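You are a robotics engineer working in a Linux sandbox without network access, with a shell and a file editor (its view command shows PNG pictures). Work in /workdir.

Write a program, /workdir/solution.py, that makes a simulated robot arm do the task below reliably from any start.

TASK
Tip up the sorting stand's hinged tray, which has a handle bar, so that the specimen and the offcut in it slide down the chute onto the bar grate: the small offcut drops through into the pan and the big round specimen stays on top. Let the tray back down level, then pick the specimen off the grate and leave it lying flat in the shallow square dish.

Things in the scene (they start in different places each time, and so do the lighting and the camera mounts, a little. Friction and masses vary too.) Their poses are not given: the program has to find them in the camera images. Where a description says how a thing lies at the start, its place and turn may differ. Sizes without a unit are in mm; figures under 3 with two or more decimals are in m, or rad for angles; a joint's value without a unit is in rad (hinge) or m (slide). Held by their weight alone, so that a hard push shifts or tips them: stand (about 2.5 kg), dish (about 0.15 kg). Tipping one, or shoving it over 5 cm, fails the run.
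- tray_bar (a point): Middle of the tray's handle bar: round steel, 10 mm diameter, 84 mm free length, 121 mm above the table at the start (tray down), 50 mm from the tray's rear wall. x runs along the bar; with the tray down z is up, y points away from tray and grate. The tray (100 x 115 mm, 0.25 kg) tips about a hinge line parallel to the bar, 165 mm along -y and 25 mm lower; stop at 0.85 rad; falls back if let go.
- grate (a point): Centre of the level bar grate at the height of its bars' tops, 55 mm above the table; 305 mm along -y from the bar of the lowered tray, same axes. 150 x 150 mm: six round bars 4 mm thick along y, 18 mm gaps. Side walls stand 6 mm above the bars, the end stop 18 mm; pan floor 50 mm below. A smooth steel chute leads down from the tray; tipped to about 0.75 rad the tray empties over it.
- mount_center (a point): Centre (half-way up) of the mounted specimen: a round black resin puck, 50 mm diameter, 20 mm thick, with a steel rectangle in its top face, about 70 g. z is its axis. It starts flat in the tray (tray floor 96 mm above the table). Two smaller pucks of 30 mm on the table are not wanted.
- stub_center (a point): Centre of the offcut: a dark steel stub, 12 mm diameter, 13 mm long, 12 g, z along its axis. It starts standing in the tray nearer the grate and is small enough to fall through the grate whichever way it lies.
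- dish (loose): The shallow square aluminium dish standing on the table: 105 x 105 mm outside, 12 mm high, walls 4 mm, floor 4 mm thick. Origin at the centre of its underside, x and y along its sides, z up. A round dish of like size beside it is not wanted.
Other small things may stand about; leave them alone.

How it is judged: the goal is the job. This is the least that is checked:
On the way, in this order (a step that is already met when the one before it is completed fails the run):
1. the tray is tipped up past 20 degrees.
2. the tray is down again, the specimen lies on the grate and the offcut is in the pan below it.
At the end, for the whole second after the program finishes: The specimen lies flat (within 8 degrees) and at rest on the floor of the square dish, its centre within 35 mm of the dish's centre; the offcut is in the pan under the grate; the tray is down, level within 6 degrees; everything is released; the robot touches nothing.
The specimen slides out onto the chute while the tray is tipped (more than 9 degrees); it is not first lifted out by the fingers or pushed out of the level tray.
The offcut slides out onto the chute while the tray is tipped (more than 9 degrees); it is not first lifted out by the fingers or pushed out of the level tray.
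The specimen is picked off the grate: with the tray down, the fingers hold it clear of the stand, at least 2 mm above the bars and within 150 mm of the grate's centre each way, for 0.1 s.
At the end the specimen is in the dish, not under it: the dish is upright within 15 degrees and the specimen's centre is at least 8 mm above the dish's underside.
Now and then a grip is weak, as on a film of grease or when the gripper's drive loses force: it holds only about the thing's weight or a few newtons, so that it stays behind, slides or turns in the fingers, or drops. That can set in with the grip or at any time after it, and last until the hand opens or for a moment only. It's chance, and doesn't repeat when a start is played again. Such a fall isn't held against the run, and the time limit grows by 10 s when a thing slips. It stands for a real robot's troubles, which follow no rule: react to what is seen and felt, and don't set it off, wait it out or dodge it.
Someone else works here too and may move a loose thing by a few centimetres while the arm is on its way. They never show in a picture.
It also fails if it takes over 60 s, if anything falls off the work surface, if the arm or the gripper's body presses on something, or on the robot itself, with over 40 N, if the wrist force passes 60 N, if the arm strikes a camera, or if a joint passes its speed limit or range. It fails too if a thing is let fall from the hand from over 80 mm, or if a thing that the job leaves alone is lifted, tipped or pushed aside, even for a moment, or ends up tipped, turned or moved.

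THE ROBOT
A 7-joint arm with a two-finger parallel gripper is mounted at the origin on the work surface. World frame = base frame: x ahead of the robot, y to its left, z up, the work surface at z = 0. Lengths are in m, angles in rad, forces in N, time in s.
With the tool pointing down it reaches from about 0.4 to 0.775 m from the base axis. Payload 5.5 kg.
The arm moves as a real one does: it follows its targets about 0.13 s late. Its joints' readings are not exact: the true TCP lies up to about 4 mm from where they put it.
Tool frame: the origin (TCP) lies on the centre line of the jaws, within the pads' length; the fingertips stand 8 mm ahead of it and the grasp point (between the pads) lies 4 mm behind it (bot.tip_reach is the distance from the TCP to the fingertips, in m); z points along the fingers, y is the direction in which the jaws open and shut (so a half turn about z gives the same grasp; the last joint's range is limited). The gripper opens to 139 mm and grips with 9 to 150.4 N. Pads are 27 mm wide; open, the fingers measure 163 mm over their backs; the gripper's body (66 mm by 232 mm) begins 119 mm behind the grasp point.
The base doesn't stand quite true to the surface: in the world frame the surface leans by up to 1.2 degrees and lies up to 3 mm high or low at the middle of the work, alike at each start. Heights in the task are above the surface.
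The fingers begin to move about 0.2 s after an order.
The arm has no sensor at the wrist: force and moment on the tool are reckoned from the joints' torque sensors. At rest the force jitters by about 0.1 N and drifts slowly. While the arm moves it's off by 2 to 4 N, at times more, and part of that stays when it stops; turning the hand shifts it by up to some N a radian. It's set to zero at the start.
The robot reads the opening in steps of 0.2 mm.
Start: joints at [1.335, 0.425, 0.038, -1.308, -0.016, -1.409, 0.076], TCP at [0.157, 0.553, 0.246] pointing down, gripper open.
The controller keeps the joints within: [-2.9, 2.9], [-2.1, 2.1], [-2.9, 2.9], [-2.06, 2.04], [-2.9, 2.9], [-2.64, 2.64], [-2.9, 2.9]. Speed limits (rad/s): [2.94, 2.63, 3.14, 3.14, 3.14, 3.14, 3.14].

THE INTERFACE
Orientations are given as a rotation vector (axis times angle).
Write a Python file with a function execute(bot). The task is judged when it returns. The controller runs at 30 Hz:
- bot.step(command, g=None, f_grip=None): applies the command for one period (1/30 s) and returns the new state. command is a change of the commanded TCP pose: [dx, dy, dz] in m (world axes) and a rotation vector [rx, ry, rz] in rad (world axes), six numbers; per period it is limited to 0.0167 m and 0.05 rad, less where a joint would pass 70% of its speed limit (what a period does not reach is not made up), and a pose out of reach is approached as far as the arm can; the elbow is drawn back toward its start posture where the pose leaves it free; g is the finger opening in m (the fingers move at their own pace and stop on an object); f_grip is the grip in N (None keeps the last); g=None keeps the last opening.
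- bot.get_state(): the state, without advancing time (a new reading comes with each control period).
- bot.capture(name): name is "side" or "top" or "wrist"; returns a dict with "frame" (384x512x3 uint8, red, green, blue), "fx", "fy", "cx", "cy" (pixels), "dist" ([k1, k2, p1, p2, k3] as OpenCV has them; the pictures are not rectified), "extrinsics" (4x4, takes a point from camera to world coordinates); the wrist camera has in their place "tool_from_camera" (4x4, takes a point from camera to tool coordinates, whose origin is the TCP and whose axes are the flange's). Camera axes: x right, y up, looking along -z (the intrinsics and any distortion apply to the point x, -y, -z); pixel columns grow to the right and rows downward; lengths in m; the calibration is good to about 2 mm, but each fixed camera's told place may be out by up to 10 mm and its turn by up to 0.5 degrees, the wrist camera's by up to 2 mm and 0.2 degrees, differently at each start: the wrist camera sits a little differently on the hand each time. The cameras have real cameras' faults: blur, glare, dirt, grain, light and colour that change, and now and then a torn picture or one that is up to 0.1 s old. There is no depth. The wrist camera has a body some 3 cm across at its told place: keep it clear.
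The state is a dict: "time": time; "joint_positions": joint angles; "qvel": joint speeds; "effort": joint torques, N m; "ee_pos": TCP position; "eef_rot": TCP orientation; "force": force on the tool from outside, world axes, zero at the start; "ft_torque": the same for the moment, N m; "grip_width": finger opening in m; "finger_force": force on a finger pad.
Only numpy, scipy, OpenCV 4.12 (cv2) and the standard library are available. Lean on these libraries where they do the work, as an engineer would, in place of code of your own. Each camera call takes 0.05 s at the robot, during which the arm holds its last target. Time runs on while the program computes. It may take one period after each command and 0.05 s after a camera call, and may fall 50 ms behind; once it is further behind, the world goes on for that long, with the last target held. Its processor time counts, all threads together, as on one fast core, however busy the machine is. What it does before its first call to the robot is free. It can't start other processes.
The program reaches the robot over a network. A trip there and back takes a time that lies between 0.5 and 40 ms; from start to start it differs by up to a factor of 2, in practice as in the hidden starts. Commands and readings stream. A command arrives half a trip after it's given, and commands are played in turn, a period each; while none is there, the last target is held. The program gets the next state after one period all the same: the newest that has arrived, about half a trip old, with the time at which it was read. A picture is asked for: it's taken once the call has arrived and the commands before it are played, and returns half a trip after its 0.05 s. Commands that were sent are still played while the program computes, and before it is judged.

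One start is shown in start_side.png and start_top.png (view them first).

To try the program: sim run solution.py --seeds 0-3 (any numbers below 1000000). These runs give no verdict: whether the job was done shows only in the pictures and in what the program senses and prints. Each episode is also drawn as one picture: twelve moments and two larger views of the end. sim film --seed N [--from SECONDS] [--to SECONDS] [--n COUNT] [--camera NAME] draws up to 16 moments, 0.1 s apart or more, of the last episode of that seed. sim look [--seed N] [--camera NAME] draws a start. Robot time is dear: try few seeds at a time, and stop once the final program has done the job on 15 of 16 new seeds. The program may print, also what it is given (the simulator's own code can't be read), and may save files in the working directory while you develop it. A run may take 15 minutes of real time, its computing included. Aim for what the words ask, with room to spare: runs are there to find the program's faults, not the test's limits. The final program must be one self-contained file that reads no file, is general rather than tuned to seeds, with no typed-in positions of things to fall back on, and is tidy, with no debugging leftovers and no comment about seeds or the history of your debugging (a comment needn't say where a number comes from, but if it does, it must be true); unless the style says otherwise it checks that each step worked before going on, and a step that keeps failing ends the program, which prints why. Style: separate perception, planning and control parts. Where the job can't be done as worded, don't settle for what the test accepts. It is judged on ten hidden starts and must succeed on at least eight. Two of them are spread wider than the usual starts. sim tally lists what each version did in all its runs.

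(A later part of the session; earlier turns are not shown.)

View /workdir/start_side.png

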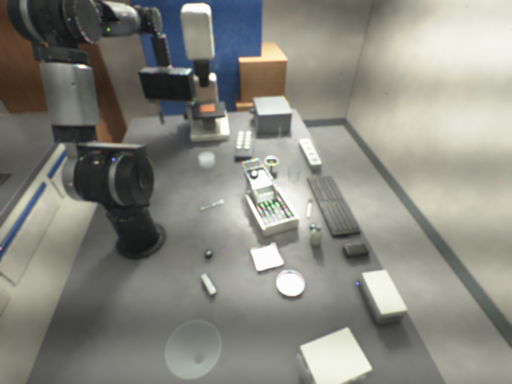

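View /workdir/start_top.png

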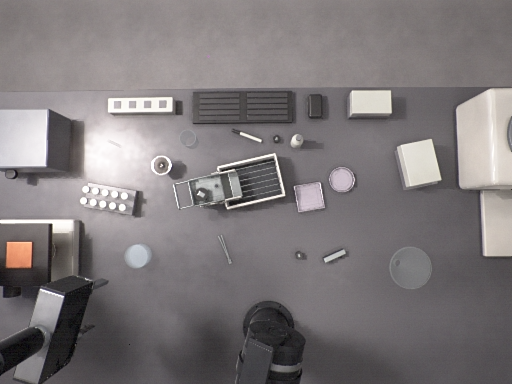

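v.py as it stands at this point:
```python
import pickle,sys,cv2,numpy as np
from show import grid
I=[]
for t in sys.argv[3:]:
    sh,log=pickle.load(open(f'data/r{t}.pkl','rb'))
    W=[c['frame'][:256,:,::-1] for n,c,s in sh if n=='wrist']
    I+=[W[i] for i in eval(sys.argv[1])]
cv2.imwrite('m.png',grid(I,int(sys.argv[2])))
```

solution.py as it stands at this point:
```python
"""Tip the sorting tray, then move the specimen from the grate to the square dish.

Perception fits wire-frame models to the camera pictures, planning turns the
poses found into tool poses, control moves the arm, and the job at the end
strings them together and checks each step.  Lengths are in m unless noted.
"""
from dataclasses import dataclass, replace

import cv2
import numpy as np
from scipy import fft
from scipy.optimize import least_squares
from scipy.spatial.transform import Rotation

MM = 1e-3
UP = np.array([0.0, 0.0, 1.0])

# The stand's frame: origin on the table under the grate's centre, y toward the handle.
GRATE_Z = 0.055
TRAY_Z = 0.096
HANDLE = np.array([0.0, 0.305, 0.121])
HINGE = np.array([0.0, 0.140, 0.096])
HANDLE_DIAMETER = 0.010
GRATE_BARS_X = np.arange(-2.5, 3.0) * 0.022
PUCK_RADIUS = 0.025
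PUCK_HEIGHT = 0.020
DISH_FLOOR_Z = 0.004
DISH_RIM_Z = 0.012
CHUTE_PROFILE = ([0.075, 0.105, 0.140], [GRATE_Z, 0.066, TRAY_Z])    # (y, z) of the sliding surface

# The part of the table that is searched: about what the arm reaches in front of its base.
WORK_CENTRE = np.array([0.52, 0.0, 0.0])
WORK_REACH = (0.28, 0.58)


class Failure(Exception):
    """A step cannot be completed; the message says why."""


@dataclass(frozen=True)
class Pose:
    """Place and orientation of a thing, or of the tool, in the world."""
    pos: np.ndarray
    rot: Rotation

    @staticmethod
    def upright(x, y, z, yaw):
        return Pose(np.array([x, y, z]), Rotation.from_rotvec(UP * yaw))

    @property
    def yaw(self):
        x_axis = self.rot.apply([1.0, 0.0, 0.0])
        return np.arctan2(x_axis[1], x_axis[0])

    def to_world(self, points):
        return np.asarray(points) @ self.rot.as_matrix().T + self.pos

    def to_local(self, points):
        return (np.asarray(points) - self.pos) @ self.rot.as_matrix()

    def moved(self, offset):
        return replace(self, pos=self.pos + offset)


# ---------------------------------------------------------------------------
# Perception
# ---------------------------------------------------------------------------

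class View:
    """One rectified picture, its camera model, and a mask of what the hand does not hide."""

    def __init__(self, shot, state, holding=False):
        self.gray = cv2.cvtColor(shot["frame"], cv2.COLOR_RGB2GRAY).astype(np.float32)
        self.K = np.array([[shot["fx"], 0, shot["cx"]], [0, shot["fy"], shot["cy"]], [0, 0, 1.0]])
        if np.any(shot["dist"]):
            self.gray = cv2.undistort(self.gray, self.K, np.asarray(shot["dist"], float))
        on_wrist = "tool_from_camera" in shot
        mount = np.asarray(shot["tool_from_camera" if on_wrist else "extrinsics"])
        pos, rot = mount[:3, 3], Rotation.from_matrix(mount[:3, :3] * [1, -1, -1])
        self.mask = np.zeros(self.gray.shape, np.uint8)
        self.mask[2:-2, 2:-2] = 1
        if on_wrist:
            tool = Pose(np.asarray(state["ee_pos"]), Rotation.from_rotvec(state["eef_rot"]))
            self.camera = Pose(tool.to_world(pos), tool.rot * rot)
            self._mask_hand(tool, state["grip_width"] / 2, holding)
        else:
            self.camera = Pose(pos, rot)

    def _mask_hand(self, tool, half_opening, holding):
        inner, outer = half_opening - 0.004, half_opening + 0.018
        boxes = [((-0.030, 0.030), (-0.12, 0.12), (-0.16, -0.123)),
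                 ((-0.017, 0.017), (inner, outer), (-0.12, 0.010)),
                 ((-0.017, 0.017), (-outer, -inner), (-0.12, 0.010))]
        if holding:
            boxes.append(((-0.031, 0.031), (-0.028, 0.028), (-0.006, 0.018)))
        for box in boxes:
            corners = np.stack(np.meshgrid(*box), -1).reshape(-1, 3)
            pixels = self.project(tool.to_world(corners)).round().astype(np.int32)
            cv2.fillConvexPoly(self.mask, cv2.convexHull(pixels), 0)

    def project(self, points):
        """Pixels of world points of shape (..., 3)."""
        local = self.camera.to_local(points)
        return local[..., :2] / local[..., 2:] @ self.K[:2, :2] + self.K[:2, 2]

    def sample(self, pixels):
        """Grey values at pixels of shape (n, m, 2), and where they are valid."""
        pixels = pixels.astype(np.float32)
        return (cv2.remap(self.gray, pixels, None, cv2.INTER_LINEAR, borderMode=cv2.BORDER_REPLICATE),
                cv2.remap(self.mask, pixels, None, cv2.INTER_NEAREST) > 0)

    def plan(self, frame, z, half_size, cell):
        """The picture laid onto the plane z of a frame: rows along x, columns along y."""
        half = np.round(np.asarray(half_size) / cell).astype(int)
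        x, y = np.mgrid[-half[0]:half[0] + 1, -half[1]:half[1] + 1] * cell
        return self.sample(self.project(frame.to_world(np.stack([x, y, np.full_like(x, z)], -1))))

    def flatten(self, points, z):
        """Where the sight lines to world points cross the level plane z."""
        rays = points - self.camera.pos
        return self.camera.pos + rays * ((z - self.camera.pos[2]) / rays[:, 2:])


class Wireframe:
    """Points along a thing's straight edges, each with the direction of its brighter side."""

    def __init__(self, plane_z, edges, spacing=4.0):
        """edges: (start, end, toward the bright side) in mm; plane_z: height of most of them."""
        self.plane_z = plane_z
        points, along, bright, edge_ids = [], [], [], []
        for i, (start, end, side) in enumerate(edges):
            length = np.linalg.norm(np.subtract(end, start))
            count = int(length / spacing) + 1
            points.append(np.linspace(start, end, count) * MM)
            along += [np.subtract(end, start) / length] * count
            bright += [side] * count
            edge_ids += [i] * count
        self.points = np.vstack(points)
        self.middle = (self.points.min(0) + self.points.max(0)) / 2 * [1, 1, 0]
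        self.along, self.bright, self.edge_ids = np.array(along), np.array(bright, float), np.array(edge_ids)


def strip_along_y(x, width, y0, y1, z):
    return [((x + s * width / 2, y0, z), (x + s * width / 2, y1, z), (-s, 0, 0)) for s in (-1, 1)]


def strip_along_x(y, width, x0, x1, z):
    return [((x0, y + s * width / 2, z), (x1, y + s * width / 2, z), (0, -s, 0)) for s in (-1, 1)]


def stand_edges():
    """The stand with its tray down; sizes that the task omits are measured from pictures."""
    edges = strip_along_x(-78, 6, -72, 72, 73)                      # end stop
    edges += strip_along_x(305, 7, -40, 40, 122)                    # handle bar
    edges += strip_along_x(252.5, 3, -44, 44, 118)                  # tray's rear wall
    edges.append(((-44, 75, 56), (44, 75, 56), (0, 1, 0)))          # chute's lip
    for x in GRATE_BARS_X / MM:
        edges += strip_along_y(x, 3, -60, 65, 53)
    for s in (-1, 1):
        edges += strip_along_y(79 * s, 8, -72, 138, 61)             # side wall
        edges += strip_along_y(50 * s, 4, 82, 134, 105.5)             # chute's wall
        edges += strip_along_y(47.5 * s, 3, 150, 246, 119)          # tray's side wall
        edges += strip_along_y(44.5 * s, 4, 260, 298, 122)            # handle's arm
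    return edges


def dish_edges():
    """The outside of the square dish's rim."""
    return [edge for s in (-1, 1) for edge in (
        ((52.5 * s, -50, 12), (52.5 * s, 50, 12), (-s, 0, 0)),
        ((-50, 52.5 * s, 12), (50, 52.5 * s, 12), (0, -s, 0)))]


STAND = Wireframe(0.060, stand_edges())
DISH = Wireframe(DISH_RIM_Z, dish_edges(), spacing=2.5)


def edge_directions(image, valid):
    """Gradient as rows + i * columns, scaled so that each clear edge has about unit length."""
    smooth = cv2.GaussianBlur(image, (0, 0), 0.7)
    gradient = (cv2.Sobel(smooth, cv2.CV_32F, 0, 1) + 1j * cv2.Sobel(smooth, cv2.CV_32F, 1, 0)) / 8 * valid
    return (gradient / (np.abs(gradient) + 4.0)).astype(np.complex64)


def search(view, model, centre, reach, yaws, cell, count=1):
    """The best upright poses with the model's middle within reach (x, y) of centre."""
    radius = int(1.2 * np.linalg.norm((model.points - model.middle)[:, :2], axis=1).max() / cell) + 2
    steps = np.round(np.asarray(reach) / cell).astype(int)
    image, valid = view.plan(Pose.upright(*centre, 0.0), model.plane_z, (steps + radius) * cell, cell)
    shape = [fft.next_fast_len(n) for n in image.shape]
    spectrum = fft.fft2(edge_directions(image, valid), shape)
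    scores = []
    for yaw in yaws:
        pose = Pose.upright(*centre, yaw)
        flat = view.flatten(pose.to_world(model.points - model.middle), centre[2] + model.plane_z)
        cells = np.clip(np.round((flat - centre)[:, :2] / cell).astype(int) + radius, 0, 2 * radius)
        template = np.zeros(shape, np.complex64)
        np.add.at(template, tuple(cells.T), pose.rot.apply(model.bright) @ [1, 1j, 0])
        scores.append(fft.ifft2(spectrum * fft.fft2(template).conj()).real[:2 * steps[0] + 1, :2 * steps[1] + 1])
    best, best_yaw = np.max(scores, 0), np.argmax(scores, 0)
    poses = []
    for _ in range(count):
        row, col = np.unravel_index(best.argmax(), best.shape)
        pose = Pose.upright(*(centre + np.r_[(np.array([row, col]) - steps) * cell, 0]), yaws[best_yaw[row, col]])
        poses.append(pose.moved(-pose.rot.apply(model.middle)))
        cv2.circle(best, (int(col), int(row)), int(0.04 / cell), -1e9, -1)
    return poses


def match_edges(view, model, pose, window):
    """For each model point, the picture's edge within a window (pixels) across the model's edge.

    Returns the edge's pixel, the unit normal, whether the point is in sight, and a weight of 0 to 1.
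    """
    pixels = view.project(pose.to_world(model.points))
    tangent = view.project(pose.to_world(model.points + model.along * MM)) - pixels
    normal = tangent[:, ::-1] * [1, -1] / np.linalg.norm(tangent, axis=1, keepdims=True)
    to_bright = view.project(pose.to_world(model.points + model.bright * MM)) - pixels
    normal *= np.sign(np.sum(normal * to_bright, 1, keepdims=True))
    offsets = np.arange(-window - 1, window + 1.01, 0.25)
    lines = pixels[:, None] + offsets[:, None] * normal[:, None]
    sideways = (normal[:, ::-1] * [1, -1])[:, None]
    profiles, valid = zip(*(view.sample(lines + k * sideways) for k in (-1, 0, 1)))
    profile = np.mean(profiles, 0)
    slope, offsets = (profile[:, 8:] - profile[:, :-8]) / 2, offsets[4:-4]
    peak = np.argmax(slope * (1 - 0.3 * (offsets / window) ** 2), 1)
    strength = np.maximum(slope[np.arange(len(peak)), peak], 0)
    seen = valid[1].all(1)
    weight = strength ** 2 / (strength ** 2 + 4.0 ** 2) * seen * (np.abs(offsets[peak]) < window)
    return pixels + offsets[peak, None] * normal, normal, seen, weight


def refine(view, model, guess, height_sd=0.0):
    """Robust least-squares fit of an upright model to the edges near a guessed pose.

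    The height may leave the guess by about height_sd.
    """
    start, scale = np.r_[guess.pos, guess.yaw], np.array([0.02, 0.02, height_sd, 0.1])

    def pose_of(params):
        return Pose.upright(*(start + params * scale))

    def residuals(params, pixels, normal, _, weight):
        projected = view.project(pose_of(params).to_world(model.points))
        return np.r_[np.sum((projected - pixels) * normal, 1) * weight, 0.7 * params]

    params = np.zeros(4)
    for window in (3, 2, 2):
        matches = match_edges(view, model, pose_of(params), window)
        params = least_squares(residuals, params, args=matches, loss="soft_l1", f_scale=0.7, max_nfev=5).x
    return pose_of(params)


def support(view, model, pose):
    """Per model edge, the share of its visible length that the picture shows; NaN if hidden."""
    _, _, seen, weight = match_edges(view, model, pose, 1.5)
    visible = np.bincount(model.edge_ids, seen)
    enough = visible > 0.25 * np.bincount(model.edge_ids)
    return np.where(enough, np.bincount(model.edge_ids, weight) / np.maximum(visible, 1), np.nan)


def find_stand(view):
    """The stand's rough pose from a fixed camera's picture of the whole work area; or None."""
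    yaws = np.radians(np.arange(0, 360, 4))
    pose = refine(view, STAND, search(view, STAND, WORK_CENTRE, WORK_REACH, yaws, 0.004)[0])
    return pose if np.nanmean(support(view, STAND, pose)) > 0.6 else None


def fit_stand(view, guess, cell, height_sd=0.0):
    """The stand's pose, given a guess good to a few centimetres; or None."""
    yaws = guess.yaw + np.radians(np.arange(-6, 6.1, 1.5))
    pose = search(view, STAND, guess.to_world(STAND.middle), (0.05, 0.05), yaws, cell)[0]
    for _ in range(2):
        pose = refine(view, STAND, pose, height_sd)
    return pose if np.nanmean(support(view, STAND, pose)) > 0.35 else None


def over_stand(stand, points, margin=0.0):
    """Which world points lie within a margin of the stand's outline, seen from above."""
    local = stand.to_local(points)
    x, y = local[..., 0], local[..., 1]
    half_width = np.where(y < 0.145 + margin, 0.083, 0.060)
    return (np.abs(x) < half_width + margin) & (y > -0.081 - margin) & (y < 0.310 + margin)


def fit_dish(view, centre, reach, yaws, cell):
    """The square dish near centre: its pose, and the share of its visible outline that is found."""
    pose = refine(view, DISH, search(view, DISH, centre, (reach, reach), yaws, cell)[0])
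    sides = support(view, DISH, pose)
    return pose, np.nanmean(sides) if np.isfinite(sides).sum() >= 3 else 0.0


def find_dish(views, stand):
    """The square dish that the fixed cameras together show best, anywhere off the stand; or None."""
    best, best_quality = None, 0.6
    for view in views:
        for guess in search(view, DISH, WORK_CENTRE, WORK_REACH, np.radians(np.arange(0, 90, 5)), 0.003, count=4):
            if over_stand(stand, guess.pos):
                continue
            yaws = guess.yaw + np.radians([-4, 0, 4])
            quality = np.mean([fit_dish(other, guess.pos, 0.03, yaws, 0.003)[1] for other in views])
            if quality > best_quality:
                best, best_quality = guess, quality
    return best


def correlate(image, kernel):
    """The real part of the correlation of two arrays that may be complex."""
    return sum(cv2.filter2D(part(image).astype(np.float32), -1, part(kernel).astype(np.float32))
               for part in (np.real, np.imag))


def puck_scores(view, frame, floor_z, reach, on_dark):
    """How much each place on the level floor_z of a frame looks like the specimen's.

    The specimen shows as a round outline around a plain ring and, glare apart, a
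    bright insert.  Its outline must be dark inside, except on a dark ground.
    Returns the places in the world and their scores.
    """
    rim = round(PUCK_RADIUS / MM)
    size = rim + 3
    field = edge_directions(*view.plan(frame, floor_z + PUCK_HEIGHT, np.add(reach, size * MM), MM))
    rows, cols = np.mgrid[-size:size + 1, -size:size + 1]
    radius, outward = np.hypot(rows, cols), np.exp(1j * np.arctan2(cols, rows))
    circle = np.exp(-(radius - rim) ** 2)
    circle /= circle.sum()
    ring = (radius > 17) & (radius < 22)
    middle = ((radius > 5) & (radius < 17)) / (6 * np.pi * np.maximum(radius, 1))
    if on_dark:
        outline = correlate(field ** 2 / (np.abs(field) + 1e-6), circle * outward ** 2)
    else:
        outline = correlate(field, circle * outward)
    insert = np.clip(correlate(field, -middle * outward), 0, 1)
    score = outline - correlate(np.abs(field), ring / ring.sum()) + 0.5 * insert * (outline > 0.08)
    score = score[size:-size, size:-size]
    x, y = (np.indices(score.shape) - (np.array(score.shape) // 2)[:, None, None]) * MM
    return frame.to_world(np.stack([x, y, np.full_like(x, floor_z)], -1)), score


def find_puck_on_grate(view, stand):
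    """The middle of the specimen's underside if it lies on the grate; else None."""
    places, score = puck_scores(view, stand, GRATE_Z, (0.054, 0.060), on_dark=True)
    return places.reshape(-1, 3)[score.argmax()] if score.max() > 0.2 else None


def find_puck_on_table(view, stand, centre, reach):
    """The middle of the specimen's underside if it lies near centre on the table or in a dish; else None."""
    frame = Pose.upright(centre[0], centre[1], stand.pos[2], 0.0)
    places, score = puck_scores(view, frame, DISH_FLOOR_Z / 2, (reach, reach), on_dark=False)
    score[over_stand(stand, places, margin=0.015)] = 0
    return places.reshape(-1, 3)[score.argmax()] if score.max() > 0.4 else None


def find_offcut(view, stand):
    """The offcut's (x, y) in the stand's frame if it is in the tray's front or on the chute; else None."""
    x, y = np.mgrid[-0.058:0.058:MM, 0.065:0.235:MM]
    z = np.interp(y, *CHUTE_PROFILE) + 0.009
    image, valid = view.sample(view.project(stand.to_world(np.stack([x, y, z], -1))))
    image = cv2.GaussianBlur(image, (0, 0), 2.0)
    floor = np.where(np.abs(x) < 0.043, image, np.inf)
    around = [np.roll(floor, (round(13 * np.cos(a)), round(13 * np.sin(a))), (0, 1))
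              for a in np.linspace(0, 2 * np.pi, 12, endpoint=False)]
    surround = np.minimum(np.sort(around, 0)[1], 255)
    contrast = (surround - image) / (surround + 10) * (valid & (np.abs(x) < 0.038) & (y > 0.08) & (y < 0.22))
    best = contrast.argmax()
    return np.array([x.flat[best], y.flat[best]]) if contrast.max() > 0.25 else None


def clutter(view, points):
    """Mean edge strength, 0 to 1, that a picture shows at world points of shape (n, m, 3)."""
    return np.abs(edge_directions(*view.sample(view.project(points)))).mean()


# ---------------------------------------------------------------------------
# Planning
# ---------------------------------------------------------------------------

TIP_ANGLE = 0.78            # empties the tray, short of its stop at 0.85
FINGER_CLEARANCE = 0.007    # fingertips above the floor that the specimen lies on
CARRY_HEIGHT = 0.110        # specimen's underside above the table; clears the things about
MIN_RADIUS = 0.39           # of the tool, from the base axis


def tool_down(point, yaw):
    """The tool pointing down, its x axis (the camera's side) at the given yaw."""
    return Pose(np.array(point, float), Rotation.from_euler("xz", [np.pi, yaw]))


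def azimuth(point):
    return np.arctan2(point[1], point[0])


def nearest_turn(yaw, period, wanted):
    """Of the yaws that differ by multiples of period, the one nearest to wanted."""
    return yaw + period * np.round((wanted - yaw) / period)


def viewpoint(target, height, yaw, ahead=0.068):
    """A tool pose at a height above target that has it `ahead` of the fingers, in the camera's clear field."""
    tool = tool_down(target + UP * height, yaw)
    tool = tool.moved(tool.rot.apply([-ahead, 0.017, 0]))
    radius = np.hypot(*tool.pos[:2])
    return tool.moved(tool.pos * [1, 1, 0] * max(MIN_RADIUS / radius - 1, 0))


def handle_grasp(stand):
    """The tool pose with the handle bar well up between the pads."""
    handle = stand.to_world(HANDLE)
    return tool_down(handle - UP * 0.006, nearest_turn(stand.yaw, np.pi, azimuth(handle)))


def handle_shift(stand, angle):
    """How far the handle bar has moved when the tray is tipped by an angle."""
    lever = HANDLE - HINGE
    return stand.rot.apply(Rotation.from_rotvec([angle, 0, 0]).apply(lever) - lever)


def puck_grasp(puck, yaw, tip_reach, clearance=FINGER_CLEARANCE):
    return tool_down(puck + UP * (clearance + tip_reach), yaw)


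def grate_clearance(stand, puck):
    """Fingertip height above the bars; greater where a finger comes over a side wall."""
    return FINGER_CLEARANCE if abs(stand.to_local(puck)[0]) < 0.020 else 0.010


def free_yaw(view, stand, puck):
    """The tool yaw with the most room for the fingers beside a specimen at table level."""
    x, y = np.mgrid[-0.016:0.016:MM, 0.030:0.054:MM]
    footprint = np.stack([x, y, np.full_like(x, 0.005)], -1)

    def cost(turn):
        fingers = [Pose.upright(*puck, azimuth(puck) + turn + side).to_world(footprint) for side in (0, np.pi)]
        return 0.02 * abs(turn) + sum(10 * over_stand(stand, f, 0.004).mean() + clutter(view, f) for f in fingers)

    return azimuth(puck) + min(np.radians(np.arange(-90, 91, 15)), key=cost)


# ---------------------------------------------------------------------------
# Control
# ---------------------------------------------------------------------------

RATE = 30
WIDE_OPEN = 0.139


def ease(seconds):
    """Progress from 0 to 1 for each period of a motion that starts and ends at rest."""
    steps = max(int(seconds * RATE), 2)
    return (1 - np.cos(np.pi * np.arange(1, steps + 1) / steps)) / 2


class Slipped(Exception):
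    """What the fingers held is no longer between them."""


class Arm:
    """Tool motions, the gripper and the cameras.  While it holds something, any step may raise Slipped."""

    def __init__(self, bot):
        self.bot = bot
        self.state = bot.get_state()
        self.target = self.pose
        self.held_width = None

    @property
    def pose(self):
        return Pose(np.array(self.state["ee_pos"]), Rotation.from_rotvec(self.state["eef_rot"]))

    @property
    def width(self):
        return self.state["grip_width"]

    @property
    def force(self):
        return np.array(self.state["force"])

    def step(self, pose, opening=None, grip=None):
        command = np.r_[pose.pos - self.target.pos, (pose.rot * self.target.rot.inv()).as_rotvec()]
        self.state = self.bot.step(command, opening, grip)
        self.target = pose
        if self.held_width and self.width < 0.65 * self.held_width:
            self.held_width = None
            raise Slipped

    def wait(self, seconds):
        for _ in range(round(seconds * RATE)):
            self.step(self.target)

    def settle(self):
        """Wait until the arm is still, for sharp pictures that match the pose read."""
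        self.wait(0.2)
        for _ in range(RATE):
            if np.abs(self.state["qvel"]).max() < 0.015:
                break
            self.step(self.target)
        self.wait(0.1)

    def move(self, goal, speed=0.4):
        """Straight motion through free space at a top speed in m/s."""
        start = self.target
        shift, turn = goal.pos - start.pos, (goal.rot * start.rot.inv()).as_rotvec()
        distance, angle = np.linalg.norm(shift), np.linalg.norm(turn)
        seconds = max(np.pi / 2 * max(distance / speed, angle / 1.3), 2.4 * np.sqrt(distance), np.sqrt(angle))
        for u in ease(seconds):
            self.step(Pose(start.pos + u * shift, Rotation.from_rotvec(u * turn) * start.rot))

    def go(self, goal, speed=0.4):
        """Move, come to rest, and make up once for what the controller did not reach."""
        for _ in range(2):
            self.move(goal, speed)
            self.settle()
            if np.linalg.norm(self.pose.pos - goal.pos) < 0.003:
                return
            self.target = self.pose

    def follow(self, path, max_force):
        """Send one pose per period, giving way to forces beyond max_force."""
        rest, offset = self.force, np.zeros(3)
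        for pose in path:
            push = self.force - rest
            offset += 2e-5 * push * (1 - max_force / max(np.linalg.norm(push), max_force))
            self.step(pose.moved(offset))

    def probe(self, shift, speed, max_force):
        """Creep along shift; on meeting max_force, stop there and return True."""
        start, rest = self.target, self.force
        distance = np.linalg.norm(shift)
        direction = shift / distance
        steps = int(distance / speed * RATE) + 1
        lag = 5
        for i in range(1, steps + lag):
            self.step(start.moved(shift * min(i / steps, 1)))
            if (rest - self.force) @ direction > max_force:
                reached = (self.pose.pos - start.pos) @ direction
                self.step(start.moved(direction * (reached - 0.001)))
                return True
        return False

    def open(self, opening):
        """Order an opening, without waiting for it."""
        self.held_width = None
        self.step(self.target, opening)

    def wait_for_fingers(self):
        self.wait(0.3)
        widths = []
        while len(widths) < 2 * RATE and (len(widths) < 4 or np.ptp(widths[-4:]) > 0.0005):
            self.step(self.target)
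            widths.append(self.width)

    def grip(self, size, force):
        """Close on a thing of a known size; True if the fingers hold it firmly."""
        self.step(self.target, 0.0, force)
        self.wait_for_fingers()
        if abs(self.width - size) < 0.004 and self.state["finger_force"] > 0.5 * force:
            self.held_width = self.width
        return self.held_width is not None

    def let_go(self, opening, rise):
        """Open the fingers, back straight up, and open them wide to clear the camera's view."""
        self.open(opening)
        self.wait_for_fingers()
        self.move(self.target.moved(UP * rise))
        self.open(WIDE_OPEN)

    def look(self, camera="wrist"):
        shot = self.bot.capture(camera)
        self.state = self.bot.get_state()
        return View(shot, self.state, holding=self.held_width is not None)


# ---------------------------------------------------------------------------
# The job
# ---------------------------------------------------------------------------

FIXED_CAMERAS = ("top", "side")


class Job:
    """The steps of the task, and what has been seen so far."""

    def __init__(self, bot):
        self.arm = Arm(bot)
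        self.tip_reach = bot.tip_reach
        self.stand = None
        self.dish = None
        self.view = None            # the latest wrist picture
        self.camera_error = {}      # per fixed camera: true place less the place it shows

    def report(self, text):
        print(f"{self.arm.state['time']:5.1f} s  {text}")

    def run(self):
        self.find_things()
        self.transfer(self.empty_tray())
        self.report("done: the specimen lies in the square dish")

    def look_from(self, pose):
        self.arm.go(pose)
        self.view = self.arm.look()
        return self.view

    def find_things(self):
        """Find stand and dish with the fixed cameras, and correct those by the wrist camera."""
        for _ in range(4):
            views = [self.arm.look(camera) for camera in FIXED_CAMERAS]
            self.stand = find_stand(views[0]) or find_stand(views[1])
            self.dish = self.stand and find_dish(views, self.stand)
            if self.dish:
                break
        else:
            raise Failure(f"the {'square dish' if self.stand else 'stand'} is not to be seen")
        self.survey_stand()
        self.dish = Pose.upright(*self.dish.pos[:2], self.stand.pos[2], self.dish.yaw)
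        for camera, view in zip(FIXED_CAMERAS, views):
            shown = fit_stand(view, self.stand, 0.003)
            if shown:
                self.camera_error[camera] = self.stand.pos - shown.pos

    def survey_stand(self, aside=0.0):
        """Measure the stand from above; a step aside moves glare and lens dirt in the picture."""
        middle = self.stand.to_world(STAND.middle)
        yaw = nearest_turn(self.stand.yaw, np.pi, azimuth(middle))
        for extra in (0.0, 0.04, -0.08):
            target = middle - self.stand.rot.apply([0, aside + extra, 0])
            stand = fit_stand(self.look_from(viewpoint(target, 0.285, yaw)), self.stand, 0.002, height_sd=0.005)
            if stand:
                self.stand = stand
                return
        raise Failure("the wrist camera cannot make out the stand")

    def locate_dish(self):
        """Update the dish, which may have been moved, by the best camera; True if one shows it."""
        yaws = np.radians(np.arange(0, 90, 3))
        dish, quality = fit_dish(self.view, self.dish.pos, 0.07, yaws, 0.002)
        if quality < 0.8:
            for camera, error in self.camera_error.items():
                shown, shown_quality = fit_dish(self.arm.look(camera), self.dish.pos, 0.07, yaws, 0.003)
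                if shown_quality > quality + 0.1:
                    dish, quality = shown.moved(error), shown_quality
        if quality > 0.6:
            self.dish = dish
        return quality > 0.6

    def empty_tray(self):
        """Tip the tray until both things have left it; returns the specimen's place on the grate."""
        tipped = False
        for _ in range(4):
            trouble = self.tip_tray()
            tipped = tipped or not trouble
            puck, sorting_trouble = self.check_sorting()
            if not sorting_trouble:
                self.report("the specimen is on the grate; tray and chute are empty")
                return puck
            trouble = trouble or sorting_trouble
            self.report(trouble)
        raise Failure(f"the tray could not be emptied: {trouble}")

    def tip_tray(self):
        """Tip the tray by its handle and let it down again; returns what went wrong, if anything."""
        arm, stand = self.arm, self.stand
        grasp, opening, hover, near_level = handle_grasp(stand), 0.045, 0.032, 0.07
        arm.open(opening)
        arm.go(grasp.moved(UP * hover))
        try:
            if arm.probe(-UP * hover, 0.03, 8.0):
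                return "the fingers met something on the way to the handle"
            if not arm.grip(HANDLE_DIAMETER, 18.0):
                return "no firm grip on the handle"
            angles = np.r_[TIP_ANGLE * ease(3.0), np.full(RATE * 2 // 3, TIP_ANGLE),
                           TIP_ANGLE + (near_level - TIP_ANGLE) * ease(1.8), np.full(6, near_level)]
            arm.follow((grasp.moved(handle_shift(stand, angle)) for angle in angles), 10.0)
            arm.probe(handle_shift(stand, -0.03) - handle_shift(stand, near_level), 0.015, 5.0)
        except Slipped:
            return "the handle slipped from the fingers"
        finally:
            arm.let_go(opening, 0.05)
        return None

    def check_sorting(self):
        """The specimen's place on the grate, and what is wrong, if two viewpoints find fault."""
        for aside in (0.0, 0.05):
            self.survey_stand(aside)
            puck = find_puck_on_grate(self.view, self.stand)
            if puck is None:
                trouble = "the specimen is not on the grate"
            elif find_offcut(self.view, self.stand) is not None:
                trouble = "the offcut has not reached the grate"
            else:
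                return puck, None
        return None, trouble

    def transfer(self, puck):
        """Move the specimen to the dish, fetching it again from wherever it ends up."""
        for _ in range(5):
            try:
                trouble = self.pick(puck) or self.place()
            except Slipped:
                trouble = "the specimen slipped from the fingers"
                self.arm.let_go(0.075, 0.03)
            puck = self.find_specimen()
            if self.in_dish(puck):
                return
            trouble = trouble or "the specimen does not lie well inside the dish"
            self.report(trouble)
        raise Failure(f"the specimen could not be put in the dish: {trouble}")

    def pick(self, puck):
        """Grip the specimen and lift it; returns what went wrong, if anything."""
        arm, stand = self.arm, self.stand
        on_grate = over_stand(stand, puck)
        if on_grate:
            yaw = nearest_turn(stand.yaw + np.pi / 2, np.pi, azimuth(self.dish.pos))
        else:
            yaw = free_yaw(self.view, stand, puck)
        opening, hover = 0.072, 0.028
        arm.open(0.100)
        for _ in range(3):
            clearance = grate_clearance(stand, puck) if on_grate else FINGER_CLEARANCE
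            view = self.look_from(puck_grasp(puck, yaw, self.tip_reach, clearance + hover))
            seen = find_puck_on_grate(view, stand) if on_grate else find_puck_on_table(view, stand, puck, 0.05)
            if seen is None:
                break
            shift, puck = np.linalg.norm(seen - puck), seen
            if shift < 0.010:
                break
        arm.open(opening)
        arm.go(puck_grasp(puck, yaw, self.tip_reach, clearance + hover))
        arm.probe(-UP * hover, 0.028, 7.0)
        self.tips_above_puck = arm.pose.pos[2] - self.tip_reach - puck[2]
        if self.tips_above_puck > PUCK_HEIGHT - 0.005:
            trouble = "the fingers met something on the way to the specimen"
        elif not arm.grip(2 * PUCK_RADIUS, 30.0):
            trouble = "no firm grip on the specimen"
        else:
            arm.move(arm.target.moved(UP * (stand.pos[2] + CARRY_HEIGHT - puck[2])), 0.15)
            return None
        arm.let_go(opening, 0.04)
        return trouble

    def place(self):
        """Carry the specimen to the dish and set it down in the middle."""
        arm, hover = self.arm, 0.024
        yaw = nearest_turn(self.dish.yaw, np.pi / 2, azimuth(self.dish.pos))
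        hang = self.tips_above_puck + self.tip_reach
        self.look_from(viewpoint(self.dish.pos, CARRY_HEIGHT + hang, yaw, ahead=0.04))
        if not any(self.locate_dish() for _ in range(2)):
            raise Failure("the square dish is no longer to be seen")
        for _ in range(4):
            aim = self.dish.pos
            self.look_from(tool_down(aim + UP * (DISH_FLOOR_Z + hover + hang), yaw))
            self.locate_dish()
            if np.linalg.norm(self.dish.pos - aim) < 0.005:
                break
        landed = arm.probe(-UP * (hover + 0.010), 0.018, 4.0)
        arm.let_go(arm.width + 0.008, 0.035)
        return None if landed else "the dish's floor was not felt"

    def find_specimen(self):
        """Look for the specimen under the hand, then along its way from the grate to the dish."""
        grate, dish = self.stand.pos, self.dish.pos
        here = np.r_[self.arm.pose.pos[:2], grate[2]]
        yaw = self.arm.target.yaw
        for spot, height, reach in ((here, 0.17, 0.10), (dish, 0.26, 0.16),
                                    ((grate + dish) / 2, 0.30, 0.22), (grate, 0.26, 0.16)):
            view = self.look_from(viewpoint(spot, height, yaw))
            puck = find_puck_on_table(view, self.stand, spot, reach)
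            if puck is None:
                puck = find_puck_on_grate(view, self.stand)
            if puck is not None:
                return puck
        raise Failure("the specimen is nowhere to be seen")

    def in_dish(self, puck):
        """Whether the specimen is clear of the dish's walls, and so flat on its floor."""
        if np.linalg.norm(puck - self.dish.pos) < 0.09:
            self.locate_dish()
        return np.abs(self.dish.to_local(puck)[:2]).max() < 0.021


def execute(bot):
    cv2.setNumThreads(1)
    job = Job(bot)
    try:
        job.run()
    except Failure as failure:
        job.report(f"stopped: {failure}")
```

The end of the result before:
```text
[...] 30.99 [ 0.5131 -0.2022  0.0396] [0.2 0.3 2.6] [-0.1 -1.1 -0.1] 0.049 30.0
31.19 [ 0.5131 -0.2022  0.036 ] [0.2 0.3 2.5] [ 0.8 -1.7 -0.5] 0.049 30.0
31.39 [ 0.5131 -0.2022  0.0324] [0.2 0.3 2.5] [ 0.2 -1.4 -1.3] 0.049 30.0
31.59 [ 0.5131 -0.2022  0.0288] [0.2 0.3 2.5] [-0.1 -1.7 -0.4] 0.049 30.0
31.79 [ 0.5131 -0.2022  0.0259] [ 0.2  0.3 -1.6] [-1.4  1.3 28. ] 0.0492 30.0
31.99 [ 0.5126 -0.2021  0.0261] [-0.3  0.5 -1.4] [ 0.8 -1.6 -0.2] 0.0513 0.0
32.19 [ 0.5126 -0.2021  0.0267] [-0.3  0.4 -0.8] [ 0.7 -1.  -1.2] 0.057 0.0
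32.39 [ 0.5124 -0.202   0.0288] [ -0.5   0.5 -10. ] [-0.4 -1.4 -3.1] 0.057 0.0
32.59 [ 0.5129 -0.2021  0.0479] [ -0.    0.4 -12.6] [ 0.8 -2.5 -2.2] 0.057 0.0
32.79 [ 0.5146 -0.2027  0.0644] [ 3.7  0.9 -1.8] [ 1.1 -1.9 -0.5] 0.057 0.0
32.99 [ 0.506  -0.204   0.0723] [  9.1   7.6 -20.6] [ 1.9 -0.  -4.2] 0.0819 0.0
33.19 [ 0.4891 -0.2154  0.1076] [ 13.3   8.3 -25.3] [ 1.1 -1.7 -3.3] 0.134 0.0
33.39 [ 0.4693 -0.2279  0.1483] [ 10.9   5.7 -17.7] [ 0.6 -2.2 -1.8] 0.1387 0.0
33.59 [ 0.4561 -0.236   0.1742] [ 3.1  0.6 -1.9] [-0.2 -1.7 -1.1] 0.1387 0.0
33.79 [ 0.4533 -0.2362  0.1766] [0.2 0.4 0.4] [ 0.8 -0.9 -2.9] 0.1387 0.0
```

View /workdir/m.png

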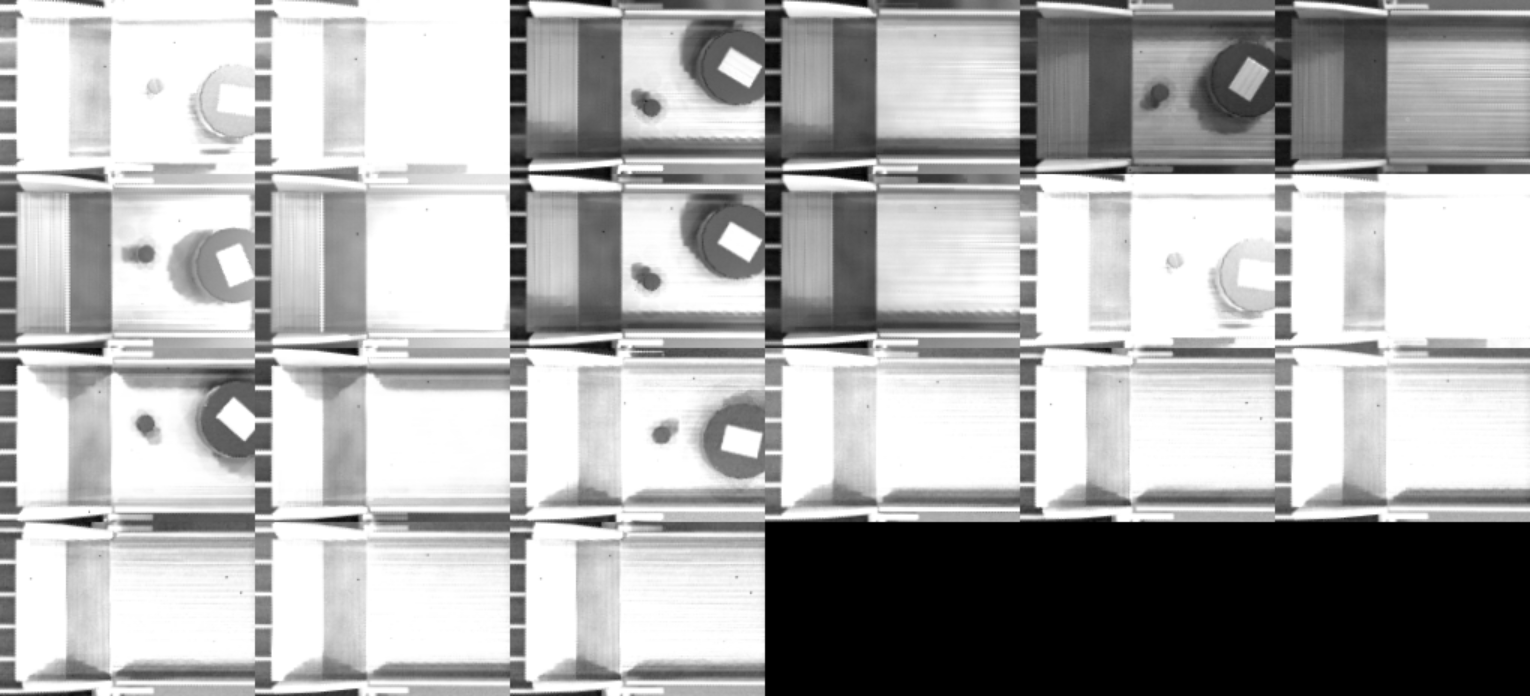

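```bash
cd /workdir; python3 - <<'E'
s=open('solution.py').read()
def rep(a,b):
    global s
    assert s.count(a)==1,a
    s=s.replace(a,b)
def block(a,b,new):
    global s
    i=s.index(a);j=s.index(b,i);s=s[:i]+new+s[j:]
block("def find_offcut","def clutter",'''def offcut_on_slide(view, stand):
    """Whether a spot of the offcut's size, darker than all around it, is in the tray or on the chute."""
    x, y = np.mgrid[-0.050:0.050:MM, 0.065:0.235:MM]
    z = np.interp(y, *CHUTE_PROFILE) + 0.009
    image, valid = view.sample(view.project(stand.to_world(np.stack([x, y, z], -1))))
    image = cv2.GaussianBlur(image, (0, 0), 2.0)
    surround = np.min([np.roll(image, (round(13 * np.cos(a)), round(13 * np.sin(a))), (0, 1))
                       for a in np.linspace(0, 2 * np.pi, 12, endpoint=False)], 0)
    contrast = (surround - image) / (surround + 10)
    return np.any((contrast > 0.27) & valid & (np.abs(x) < 0.032) & (y > 0.08) & (y < 0.22))


''')
rep("CARRY_HEIGHT = 0.110 ","CARRY_HEIGHT = 0.105 ")
rep("(0.054, 0.060), on_dark","(0.060, 0.066), on_dark")
block("    def settle(self)","    def move(self",'''    def settle(self):
        """Wait until the tool is still, for sharp pictures that match the pose read."""
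        self.wait(0.2)
        for _ in range(10):
            before = self.pose
            self.wait(0.1)
            turn = (self.pose.rot * before.rot.inv()).magnitude()
            if np.linalg.norm(self.pose.pos - before.pos) < 0.0004 and turn < 0.001:
                return

''')
block("    def follow(self","    def probe",'''    def follow(self, shifts, max_force):
        """Pass through one shift from here per period, giving way to forces beyond max_force."""
        start, rest, given = self.target, self.force, np.zeros(3)
        for shift in shifts:
            push = self.force - rest
            given += COMPLIANCE * push * (1 - max_force / max(np.linalg.norm(push), max_force))
            self.step(start.moved(shift + given))

''')
rep("WIDE_OPEN = 0.139\n","WIDE_OPEN = 0.139\nCOMPLIANCE = 2e-5           # m given way per period and N of excess force\n")
block("    def grip(self","    def let_go",'''    def grip(self, size, force):
        """Close on a thing of a known size, anew if the grip feels weak; True if it is held firmly."""
        opening = self.width
        for _ in range(2):
            self.step(self.target, 0.0, force)
            self.wait_for_fingers()
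            if abs(self.width - size) > 0.004:
                break
            if self.state["finger_force"] > 0.5 * force:
                self.held_width = self.width
                return True
            self.open(opening)
            self.wait_for_fingers()
        return False

''')
rep("        self.camera_error = {} ","        self.hang = None            # from the tool down to the held specimen's underside\n        self.camera_error = {} ")
s=s.replace("self.dish.pos, 0.07, yaws","self.dish.pos, reach, yaws")
rep("        yaws = np.radians(np.arange(0, 90, 3))\n","        reach, yaws = 0.08, np.radians(np.arange(0, 90, 3))\n")
block("    def empty_tray","    def transfer",'''    def empty_tray(self):
        """Tip the tray until both things have left it; returns the specimen's place on the grate."""
        for _ in range(4):
            trouble = self.tip_tray()
            if trouble:
                self.survey_stand()
            else:
                puck, trouble = self.check_sorting()
                if not trouble:
                    self.report("the specimen is on the grate; tray and chute are empty")
                    return puck
            self.report(trouble)
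        raise Failure(f"the tray could not be emptied: {trouble}")

    def tip_tray(self):
        """Tip the tray by its handle and let it down again; returns what went wrong, if anything."""
        arm, grasp = self.arm, handle_grasp(self.stand)
        opening, hover = 0.045, 0.030
        arm.open(opening)
        arm.go(grasp.moved(UP * hover))
        try:
            if arm.probe(-UP * hover, 0.03, 8.0):
                return "the fingers met something on the way to the handle"
            if not arm.grip(HANDLE_DIAMETER, 18.0):
                return "no firm grip on the handle"
            arm.follow(handle_arc(self.stand, 0.0, TIP_ANGLE, ease(3.0)), 10.0)
            arm.wait(0.7)
            return self.lower_tray(grasp)
        except Slipped:
            return "the handle slipped from the fingers"
        finally:
            arm.let_go(opening, 0.04)

    def lower_tray(self, grasp):
        """Lead the tray down until it is felt to rest; returns what went wrong, if anything."""
        arm, near_level = self.arm, 0.06
        try:
            arm.follow(handle_arc(self.stand, TIP_ANGLE, near_level, ease(1.8)), 10.0)
            arm.wait(0.2)
            arm.probe(handle_arc(self.stand, near_level, -0.03, [1.0])[0], 0.012, 5.0)
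        except Slipped:
            self.report("the handle slipped on the way down; the tray falls back by itself")
            return None
        return "the tray did not come down" if arm.pose.pos[2] - grasp.pos[2] > 0.014 else None

    def check_sorting(self):
        """The specimen's place on the grate, or what is wrong if two viewpoints both find fault."""
        for aside in (0.0, 0.05):
            self.survey_stand(aside)
            puck = find_puck_on_grate(self.view, self.stand)
            if puck is None:
                trouble = "the specimen is not on the grate"
            elif offcut_on_slide(self.view, self.stand):
                trouble = "the offcut has not reached the grate"
            else:
                return puck, None
        return None, trouble

''')
block("def handle_shift","def puck_grasp",'''def handle_arc(stand, start, end, progress):
    """The handle bar's shifts as the tray turns from one angle to another, for each share of the way."""
    angles = start + (end - start) * np.r_[0.0, progress]
    places = stand.rot.apply(Rotation.from_rotvec(np.outer(angles, [1, 0, 0])).apply(HANDLE - HINGE))
    return places[1:] - places[0]


''')
block("    def pick(self","    def find_specimen",'''    def pick(self, puck):
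        """Grip the specimen and lift it; returns what went wrong, if anything."""
        arm, stand = self.arm, self.stand
        opening, hover = 0.072, 0.026
        on_grate = over_stand(stand, puck)
        if on_grate:
            yaw = nearest_turn(stand.yaw + np.pi / 2, np.pi, azimuth(self.dish.pos))
        else:
            yaw = free_yaw(self.view, stand, puck)
        arm.open(0.100)
        for _ in range(3):
            view = self.look_from(puck_grasp(stand, puck, yaw, self.tip_reach).moved(UP * hover))
            seen = find_puck_on_grate(view, stand) if on_grate else find_puck_on_table(view, stand, puck, 0.06)
            if seen is None:        # glare: the earlier sighting stands, and touch will tell
                break
            shift, puck = np.linalg.norm(seen - puck), seen
            if shift < 0.010:
                break
        arm.open(opening)
        arm.go(puck_grasp(stand, puck, yaw, self.tip_reach).moved(UP * hover))
        arm.probe(-UP * hover, 0.025, 7.0)
        if not arm.grip(2 * PUCK_RADIUS, 30.0):
            arm.let_go(opening, 0.04)
            return "no firm grip on the specimen"
        self.hang = arm.pose.pos[2] - puck[2]
        arm.move(arm.target.moved(UP * (stand.pos[2] + CARRY_HEIGHT - puck[2])), 0.2)
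        return None

    def place(self):
        """Carry the specimen to the dish and set it down in the middle; returns what went wrong, if anything."""
        arm, hover = self.arm, 0.022
        yaw = nearest_turn(self.dish.yaw, np.pi / 2, azimuth(self.dish.pos))
        for ahead in (0.04, 0.08, 0.0):
            self.look_from(viewpoint(self.dish.pos, CARRY_HEIGHT + self.hang, yaw, ahead))
            if self.locate_dish():
                break
        else:
            raise Failure("the square dish is no longer to be seen")
        for _ in range(5):
            aim = self.dish.pos
            above = tool_down(aim + UP * (DISH_FLOOR_Z + hover + self.hang), yaw)
            self.look_from(above)
            if self.dish_has_left(aim, 0.007):
                continue
            landed = arm.probe(-UP * (hover + 0.010), 0.014, 4.0)
            self.view = arm.look()
            if not self.dish_has_left(aim, 0.015):
                arm.let_go(arm.width + 0.008, 0.03)
                return None if landed else "the dish's floor was not felt"
            arm.move(above)
        raise Failure("the square dish is not seen twice in the same place")

    def dish_has_left(self, place, tolerance):
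        return self.locate_dish() and np.linalg.norm(self.dish.pos - place) > tolerance

''')
block("def puck_grasp","def free_yaw",'''def puck_grasp(stand, puck, yaw, tip_reach):
    """The tool pose for gripping the specimen; higher where a finger comes over a side wall of the grate."""
    near_wall = over_stand(stand, puck) and abs(stand.to_local(puck)[0]) > 0.020
    return tool_down(puck + UP * (tip_reach + FINGER_CLEARANCE + (0.003 if near_wall else 0.0)), yaw)


''')
rep("(here, 0.17, 0.10)","(here, 0.17, 0.14)")
open('solution.py','w').write(s)
E
cat > t6.py <<'E'
from solution import *
import pickle,glob,time,sys
np.set_printoptions(precision=3,suppress=True,linewidth=190)
for t in sys.argv[1:]:
    sh,log=pickle.load(open(f'data/r{t}.pkl','rb')); V=[View(c,s,.04<s['grip_width']<.052) for n,c,s in sh]
    p=find_stand(V[0]);d=find_dish(V[:2],p);q=fit_stand(V[2],p,.002,.005);print(t,'stand',q.pos,round(q.yaw,2),round(np.nanmean(support(V[2],STAND,q)),2))
    err={n:(lambda r:q.pos-r.pos if r else np.nan)(fit_stand(v,q,.003)) for n,v in zip(('top','side'),V)};err['wrist']=0
    dp=np.r_[d.pos[:2],q.pos[2]]
    for v,(n,c,s) in zip(V,sh):
        dd,ql=fit_dish(v,dp,.08,np.radians(np.arange(0,90,3)),.002 if n=='wrist' else .003)
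        o=f"  {s['time']:5.1f} {n:5s} z={s['ee_pos'][2]:.3f} w={s['grip_width']:.3f} dish {(dd.pos+err[n])[:2]} {ql:.2f}"
        if n=='wrist':
            P,S=puck_scores(v,q,GRATE_Z,(.06,.066),True);o+=f" grate {q.to_local(P.reshape(-1,3)[S.argmax()])[:2]} {S.max():.2f}"
            P,S=puck_scores(v,Pose.upright(*s['ee_pos'][:2],q.pos[2],0),.002,(.25,.25),False);S[over_stand(q,P,.015)]=0;o+=f" table {P.reshape(-1,3)[S.argmax()][:2]} {S.max():.2f}"
        print(o)
E
python3 t6.py 17710_913 17709_192 17711_151 17751_560
```

```text
17710_913 stand [ 0.545 -0.013  0.008] -0.23 0.6
    0.1 top   z=0.246 w=0.139 dish [ 0.454 -0.211] 0.99
    0.1 side  z=0.246 w=0.139 dish [ 0.457 -0.21 ] 0.99
    4.3 wrist z=0.285 w=0.139 dish [ 0.505 -0.129] 0.28 grate [ 0.056 -0.056] 0.06 table [ 0.572 -0.15 ] 0.19
   17.9 wrist z=0.292 w=0.139 dish [ 0.458 -0.21 ] 0.98 grate [ 0.006 -0.005] 0.53 table [ 0.562 -0.145] 0.10
   21.2 wrist z=0.106 w=0.100 dish [ 0.53  -0.135] 0.29 grate [ 0.009 -0.008] 0.17 table [ 0.653 -0.067] 0.18
   28.2 wrist z=0.133 w=0.049 dish [ 0.454 -0.214] 0.96 grate [ 0.053 -0.043] 0.09 table [ 0.343 -0.327] 0.29
   30.3 wrist z=0.051 w=0.049 dish [ 0.455 -0.214] 0.65 grate [-0.024 -0.066] 0.01 table [ 0.493 -0.287] 0.23
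   30.4 top   z=0.051 w=0.049 dish [ 0.502 -0.174] 0.63
   30.4 side  z=0.051 w=0.049 dish [ 0.456 -0.211] 0.77
   34.3 wrist z=0.177 w=0.139 dish [ 0.453 -0.214] 0.91 grate [ 0.031 -0.056] 0.09 table [ 0.453 -0.213] 0.99
17709_192 stand [0.534 0.029 0.007] 0.05 0.93
    0.1 top   z=0.246 w=0.139 dish [ 0.528 -0.222] 0.98
    0.1 side  z=0.246 w=0.139 dish [ 0.527 -0.217] 0.98
    4.1 wrist z=0.285 w=0.139 dish [ 0.529 -0.22 ] 0.00 grate [0.032 0.053] 0.02 table [0.437 0.232] 0.29
   17.7 wrist z=0.292 w=0.139 dish [ 0.529 -0.219] 0.00 grate [-0.012 -0.013] 0.59 table [0.437 0.243] 0.31
   21.1 wrist z=0.104 w=0.100 dish [ 0.57  -0.151] 0.00 grate [-0.01  -0.014] 0.56 table [ 0.611 -0.071] 0.27
   28.2 wrist z=0.132 w=0.049 dish [ 0.513 -0.203] 1.00 grate [-0.03  -0.055] 0.10 table [ 0.524 -0.086] 0.17
   30.3 wrist z=0.050 w=0.049 dish [ 0.513 -0.202] 1.00 grate [-0.045 -0.055] 0.11 table [ 0.541 -0.083] 0.18
   33.9 wrist z=0.176 w=0.139 dish [ 0.512 -0.202] 1.00 grate [ 0.01  -0.054] 0.14 table [ 0.511 -0.201] 1.15
17711_151 stand [ 0.537 -0.075  0.005] -0.23 0.94
    0.1 top   z=0.246 w=0.139 dish [ 0.536 -0.303] 0.85
    0.1 side  z=0.246 w=0.139 dish [ 0.536 -0.307] 0.95
    4.3 wrist z=0.285 w=0.139 dish [ 0.537 -0.304] 0.00 grate [-0.009  0.053] -0.11 table [ 0.412 -0.11 ] 0.21
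   17.9 wrist z=0.290 w=0.139 dish [ 0.537 -0.304] 0.00 grate [-0.011 -0.016] 0.59 table [ 0.411 -0.111] 0.20
   21.3 wrist z=0.103 w=0.100 dish [ 0.532 -0.225] 0.23 grate [-0.008 -0.015] 0.52 table [ 0.719 -0.079] 0.24
   28.7 wrist z=0.131 w=0.049 dish [ 0.534 -0.307] 1.00 grate [ 0.058 -0.056] 0.08 table [ 0.431 -0.506] 0.11
   30.8 wrist z=0.049 w=0.049 dish [ 0.534 -0.306] 0.99 grate [ 0.014 -0.056] 0.08 table [ 0.618 -0.339] 0.26
   34.5 wrist z=0.175 w=0.139 dish [ 0.534 -0.307] 1.00 grate [ 0.057 -0.057] 0.13 table [ 0.533 -0.306] 1.17
17751_560 stand [0.532 0.046 0.005] 0.19 0.9
    0.1 top   z=0.246 w=0.139 dish [ 0.676 -0.197] 0.97
    0.1 side  z=0.246 w=0.139 dish [ 0.673 -0.191] 0.94
    4.2 wrist z=0.285 w=0.139 dish [ 0.658 -0.149] 0.00 grate [ 0.033 -0.011] -0.12 table [ 0.606 -0.097] 0.28
   17.8 wrist z=0.291 w=0.139 dish [ 0.655 -0.149] 0.00 grate [ 0.001 -0.011] 0.57 table [ 0.606 -0.095] 0.29
   19.8 wrist z=0.291 w=0.139 dish [ 0.676 -0.198] 0.00 grate [ 0.001 -0.011] 0.46 table [ 0.606 -0.092] 0.28
   32.4 wrist z=0.291 w=0.139 dish [ 0.672 -0.122] 0.00 grate [ 0.002 -0.011] 0.55 table [ 0.606 -0.095] 0.28
   34.4 wrist z=0.291 w=0.139 dish [ 0.676 -0.198] 0.00 grate [ 0.001 -0.012] 0.51 table [ 0.606 -0.098] 0.30
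   46.9 wrist z=0.291 w=0.139 dish [ 0.626 -0.146] 0.20 grate [ 0.002 -0.012] 0.53 table [ 0.606 -0.096] 0.30
   48.9 wrist z=0.291 w=0.139 dish [ 0.676 -0.198] 0.00 grate [ 0.001 -0.012] 0.51 table [ 0.605 -0.098] 0.30
```

```bash
cd /workdir; python3 - <<'E'
s=open('solution.py').read()
def block(a,b,new):
    global s
    i=s.index(a);j=s.index(b,i);s=s[:i]+new+s[j:]
block("    def locate_dish","    def empty_tray",'''    def locate_dish(self):
        """Update the dish, which may have been moved; True if a camera shows it.

        A faint outline is enough to confirm the known place, but not to change it.
        """
        reach, yaws = 0.08, np.radians(np.arange(0, 90, 3))
        fits = [fit_dish(self.view, self.dish.pos, reach, yaws, 0.002)]
        if fits[0][1] < 0.85:
            for camera, error in self.camera_error.items():
                shown, quality = fit_dish(self.arm.look(camera), self.dish.pos, reach, yaws, 0.003)
                fits.append((shown.moved(error), quality))
        dish, quality = max(fits, key=lambda fit: fit[1])
        if quality > 0.75:
            self.dish = dish
            return True
        return any(quality > 0.5 and np.linalg.norm(dish.pos - self.dish.pos) < 0.01 for dish, quality in fits)

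''')
s=s.replace("if score.max() > 0.4 else","if score.max() > 0.45 else")
open('solution.py','w').write(s)
E
cat > inj.py <<'E'

_step=_Rec.step
def _inj(s,c,g=None,f=None):
    if not hasattr(s,'n'): s.n=0; s.k=None; s.mode=MODES[int(s.shots[0][1]['frame'].sum())%len(MODES)] if s.shots else MODES[0]; print('inject',s.mode)
    if g==0.0:
        s.n+=1
        if s.n==s.mode[0]: s.k=0
    if s.k is not None:
        s.k+=1
        if s.k==s.mode[1]: g=s.log[-1][3]['grip_width']+0.004
        if s.k==s.mode[1]+7: g=0.0; s.k=None
    return _step(s,c,g,f)
_Rec.step=_inj
E
mkinj(){ (cat solution.py rec.py; echo "MODES=$1"; cat inj.py) > $2; }
mkinj "[(1,22)]" i1.py; mkinj "[(2,52)]" i2.py; mkinj "[(2,66)]" i3.py;  mkinj "[(2,30)]" i4.py
sim run i1.py --seeds 14; sim run i2.py --seeds 24; sim run i3.py --seeds 22; sim run i4.py --seeds 39
```

```text
seed 14: ran (27.73 s, 0.79 s of it while the program computed)
  peaks (forces smoothed over 0.04 s; joint_speed as a share of its limit): {'wrist_N': 13.04, 'joint_speed': 0.49}
  printed:
    inject (1, 22)
     10.7 s  the handle slipped on the way down; the tray falls back by itself
     13.4 s  the specimen is on the grate; tray and chute are empty
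     26.3 s  done: the specimen lies in the square dish
    rec 18016_560
seed 14 drawn, picture: /workdir/pics/film_13_14.png
1 run
seed 24: ran (41.73 s, 1.0 s of it while the program computed)
  peaks (forces smoothed over 0.04 s; joint_speed as a share of its limit): {'wrist_N': 23.18, 'joint_speed': 0.4}; upsets: ['dish was moved 35 mm at 22.3 s']
  printed:
    inject (2, 52)
     16.4 s  the specimen is on the grate; tray and chute are empty
     25.3 s  the specimen slipped from the fingers
     40.3 s  done: the specimen lies in the square dish
    rec 18120_581
seed 24 drawn, picture: /workdir/pics/film_14_24.png
1 run
seed 22: ran (36.5 s, 0.84 s of it while the program computed)
  peaks (forces smoothed over 0.04 s; joint_speed as a share of its limit): {'wrist_N': 31.15, 'joint_speed': 0.31}
  printed:
    inject (2, 66)
     15.9 s  the specimen is on the grate; tray and chute are empty
     25.2 s  the specimen slipped from the fingers
     35.0 s  done: the specimen lies in the square dish
    rec 18191_463
seed 22 drawn, picture: /workdir/pics/film_15_22.png
1 run
seed 39: ran (37.06 s, 1.19 s of it while the program computed)
  peaks (forces smoothed over 0.04 s; joint_speed as a share of its limit): {'wrist_N': 16.29, 'joint_speed': 0.46}
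  printed:
    inject (2, 30)
     15.9 s  the specimen is on the grate; tray and chute are empty
     23.9 s  the specimen slipped from the fingers
     35.6 s  done: the specimen lies in the square dish
    rec 18264_255
seed 39 drawn, picture: /workdir/pics/film_16_39.png
1 run
```

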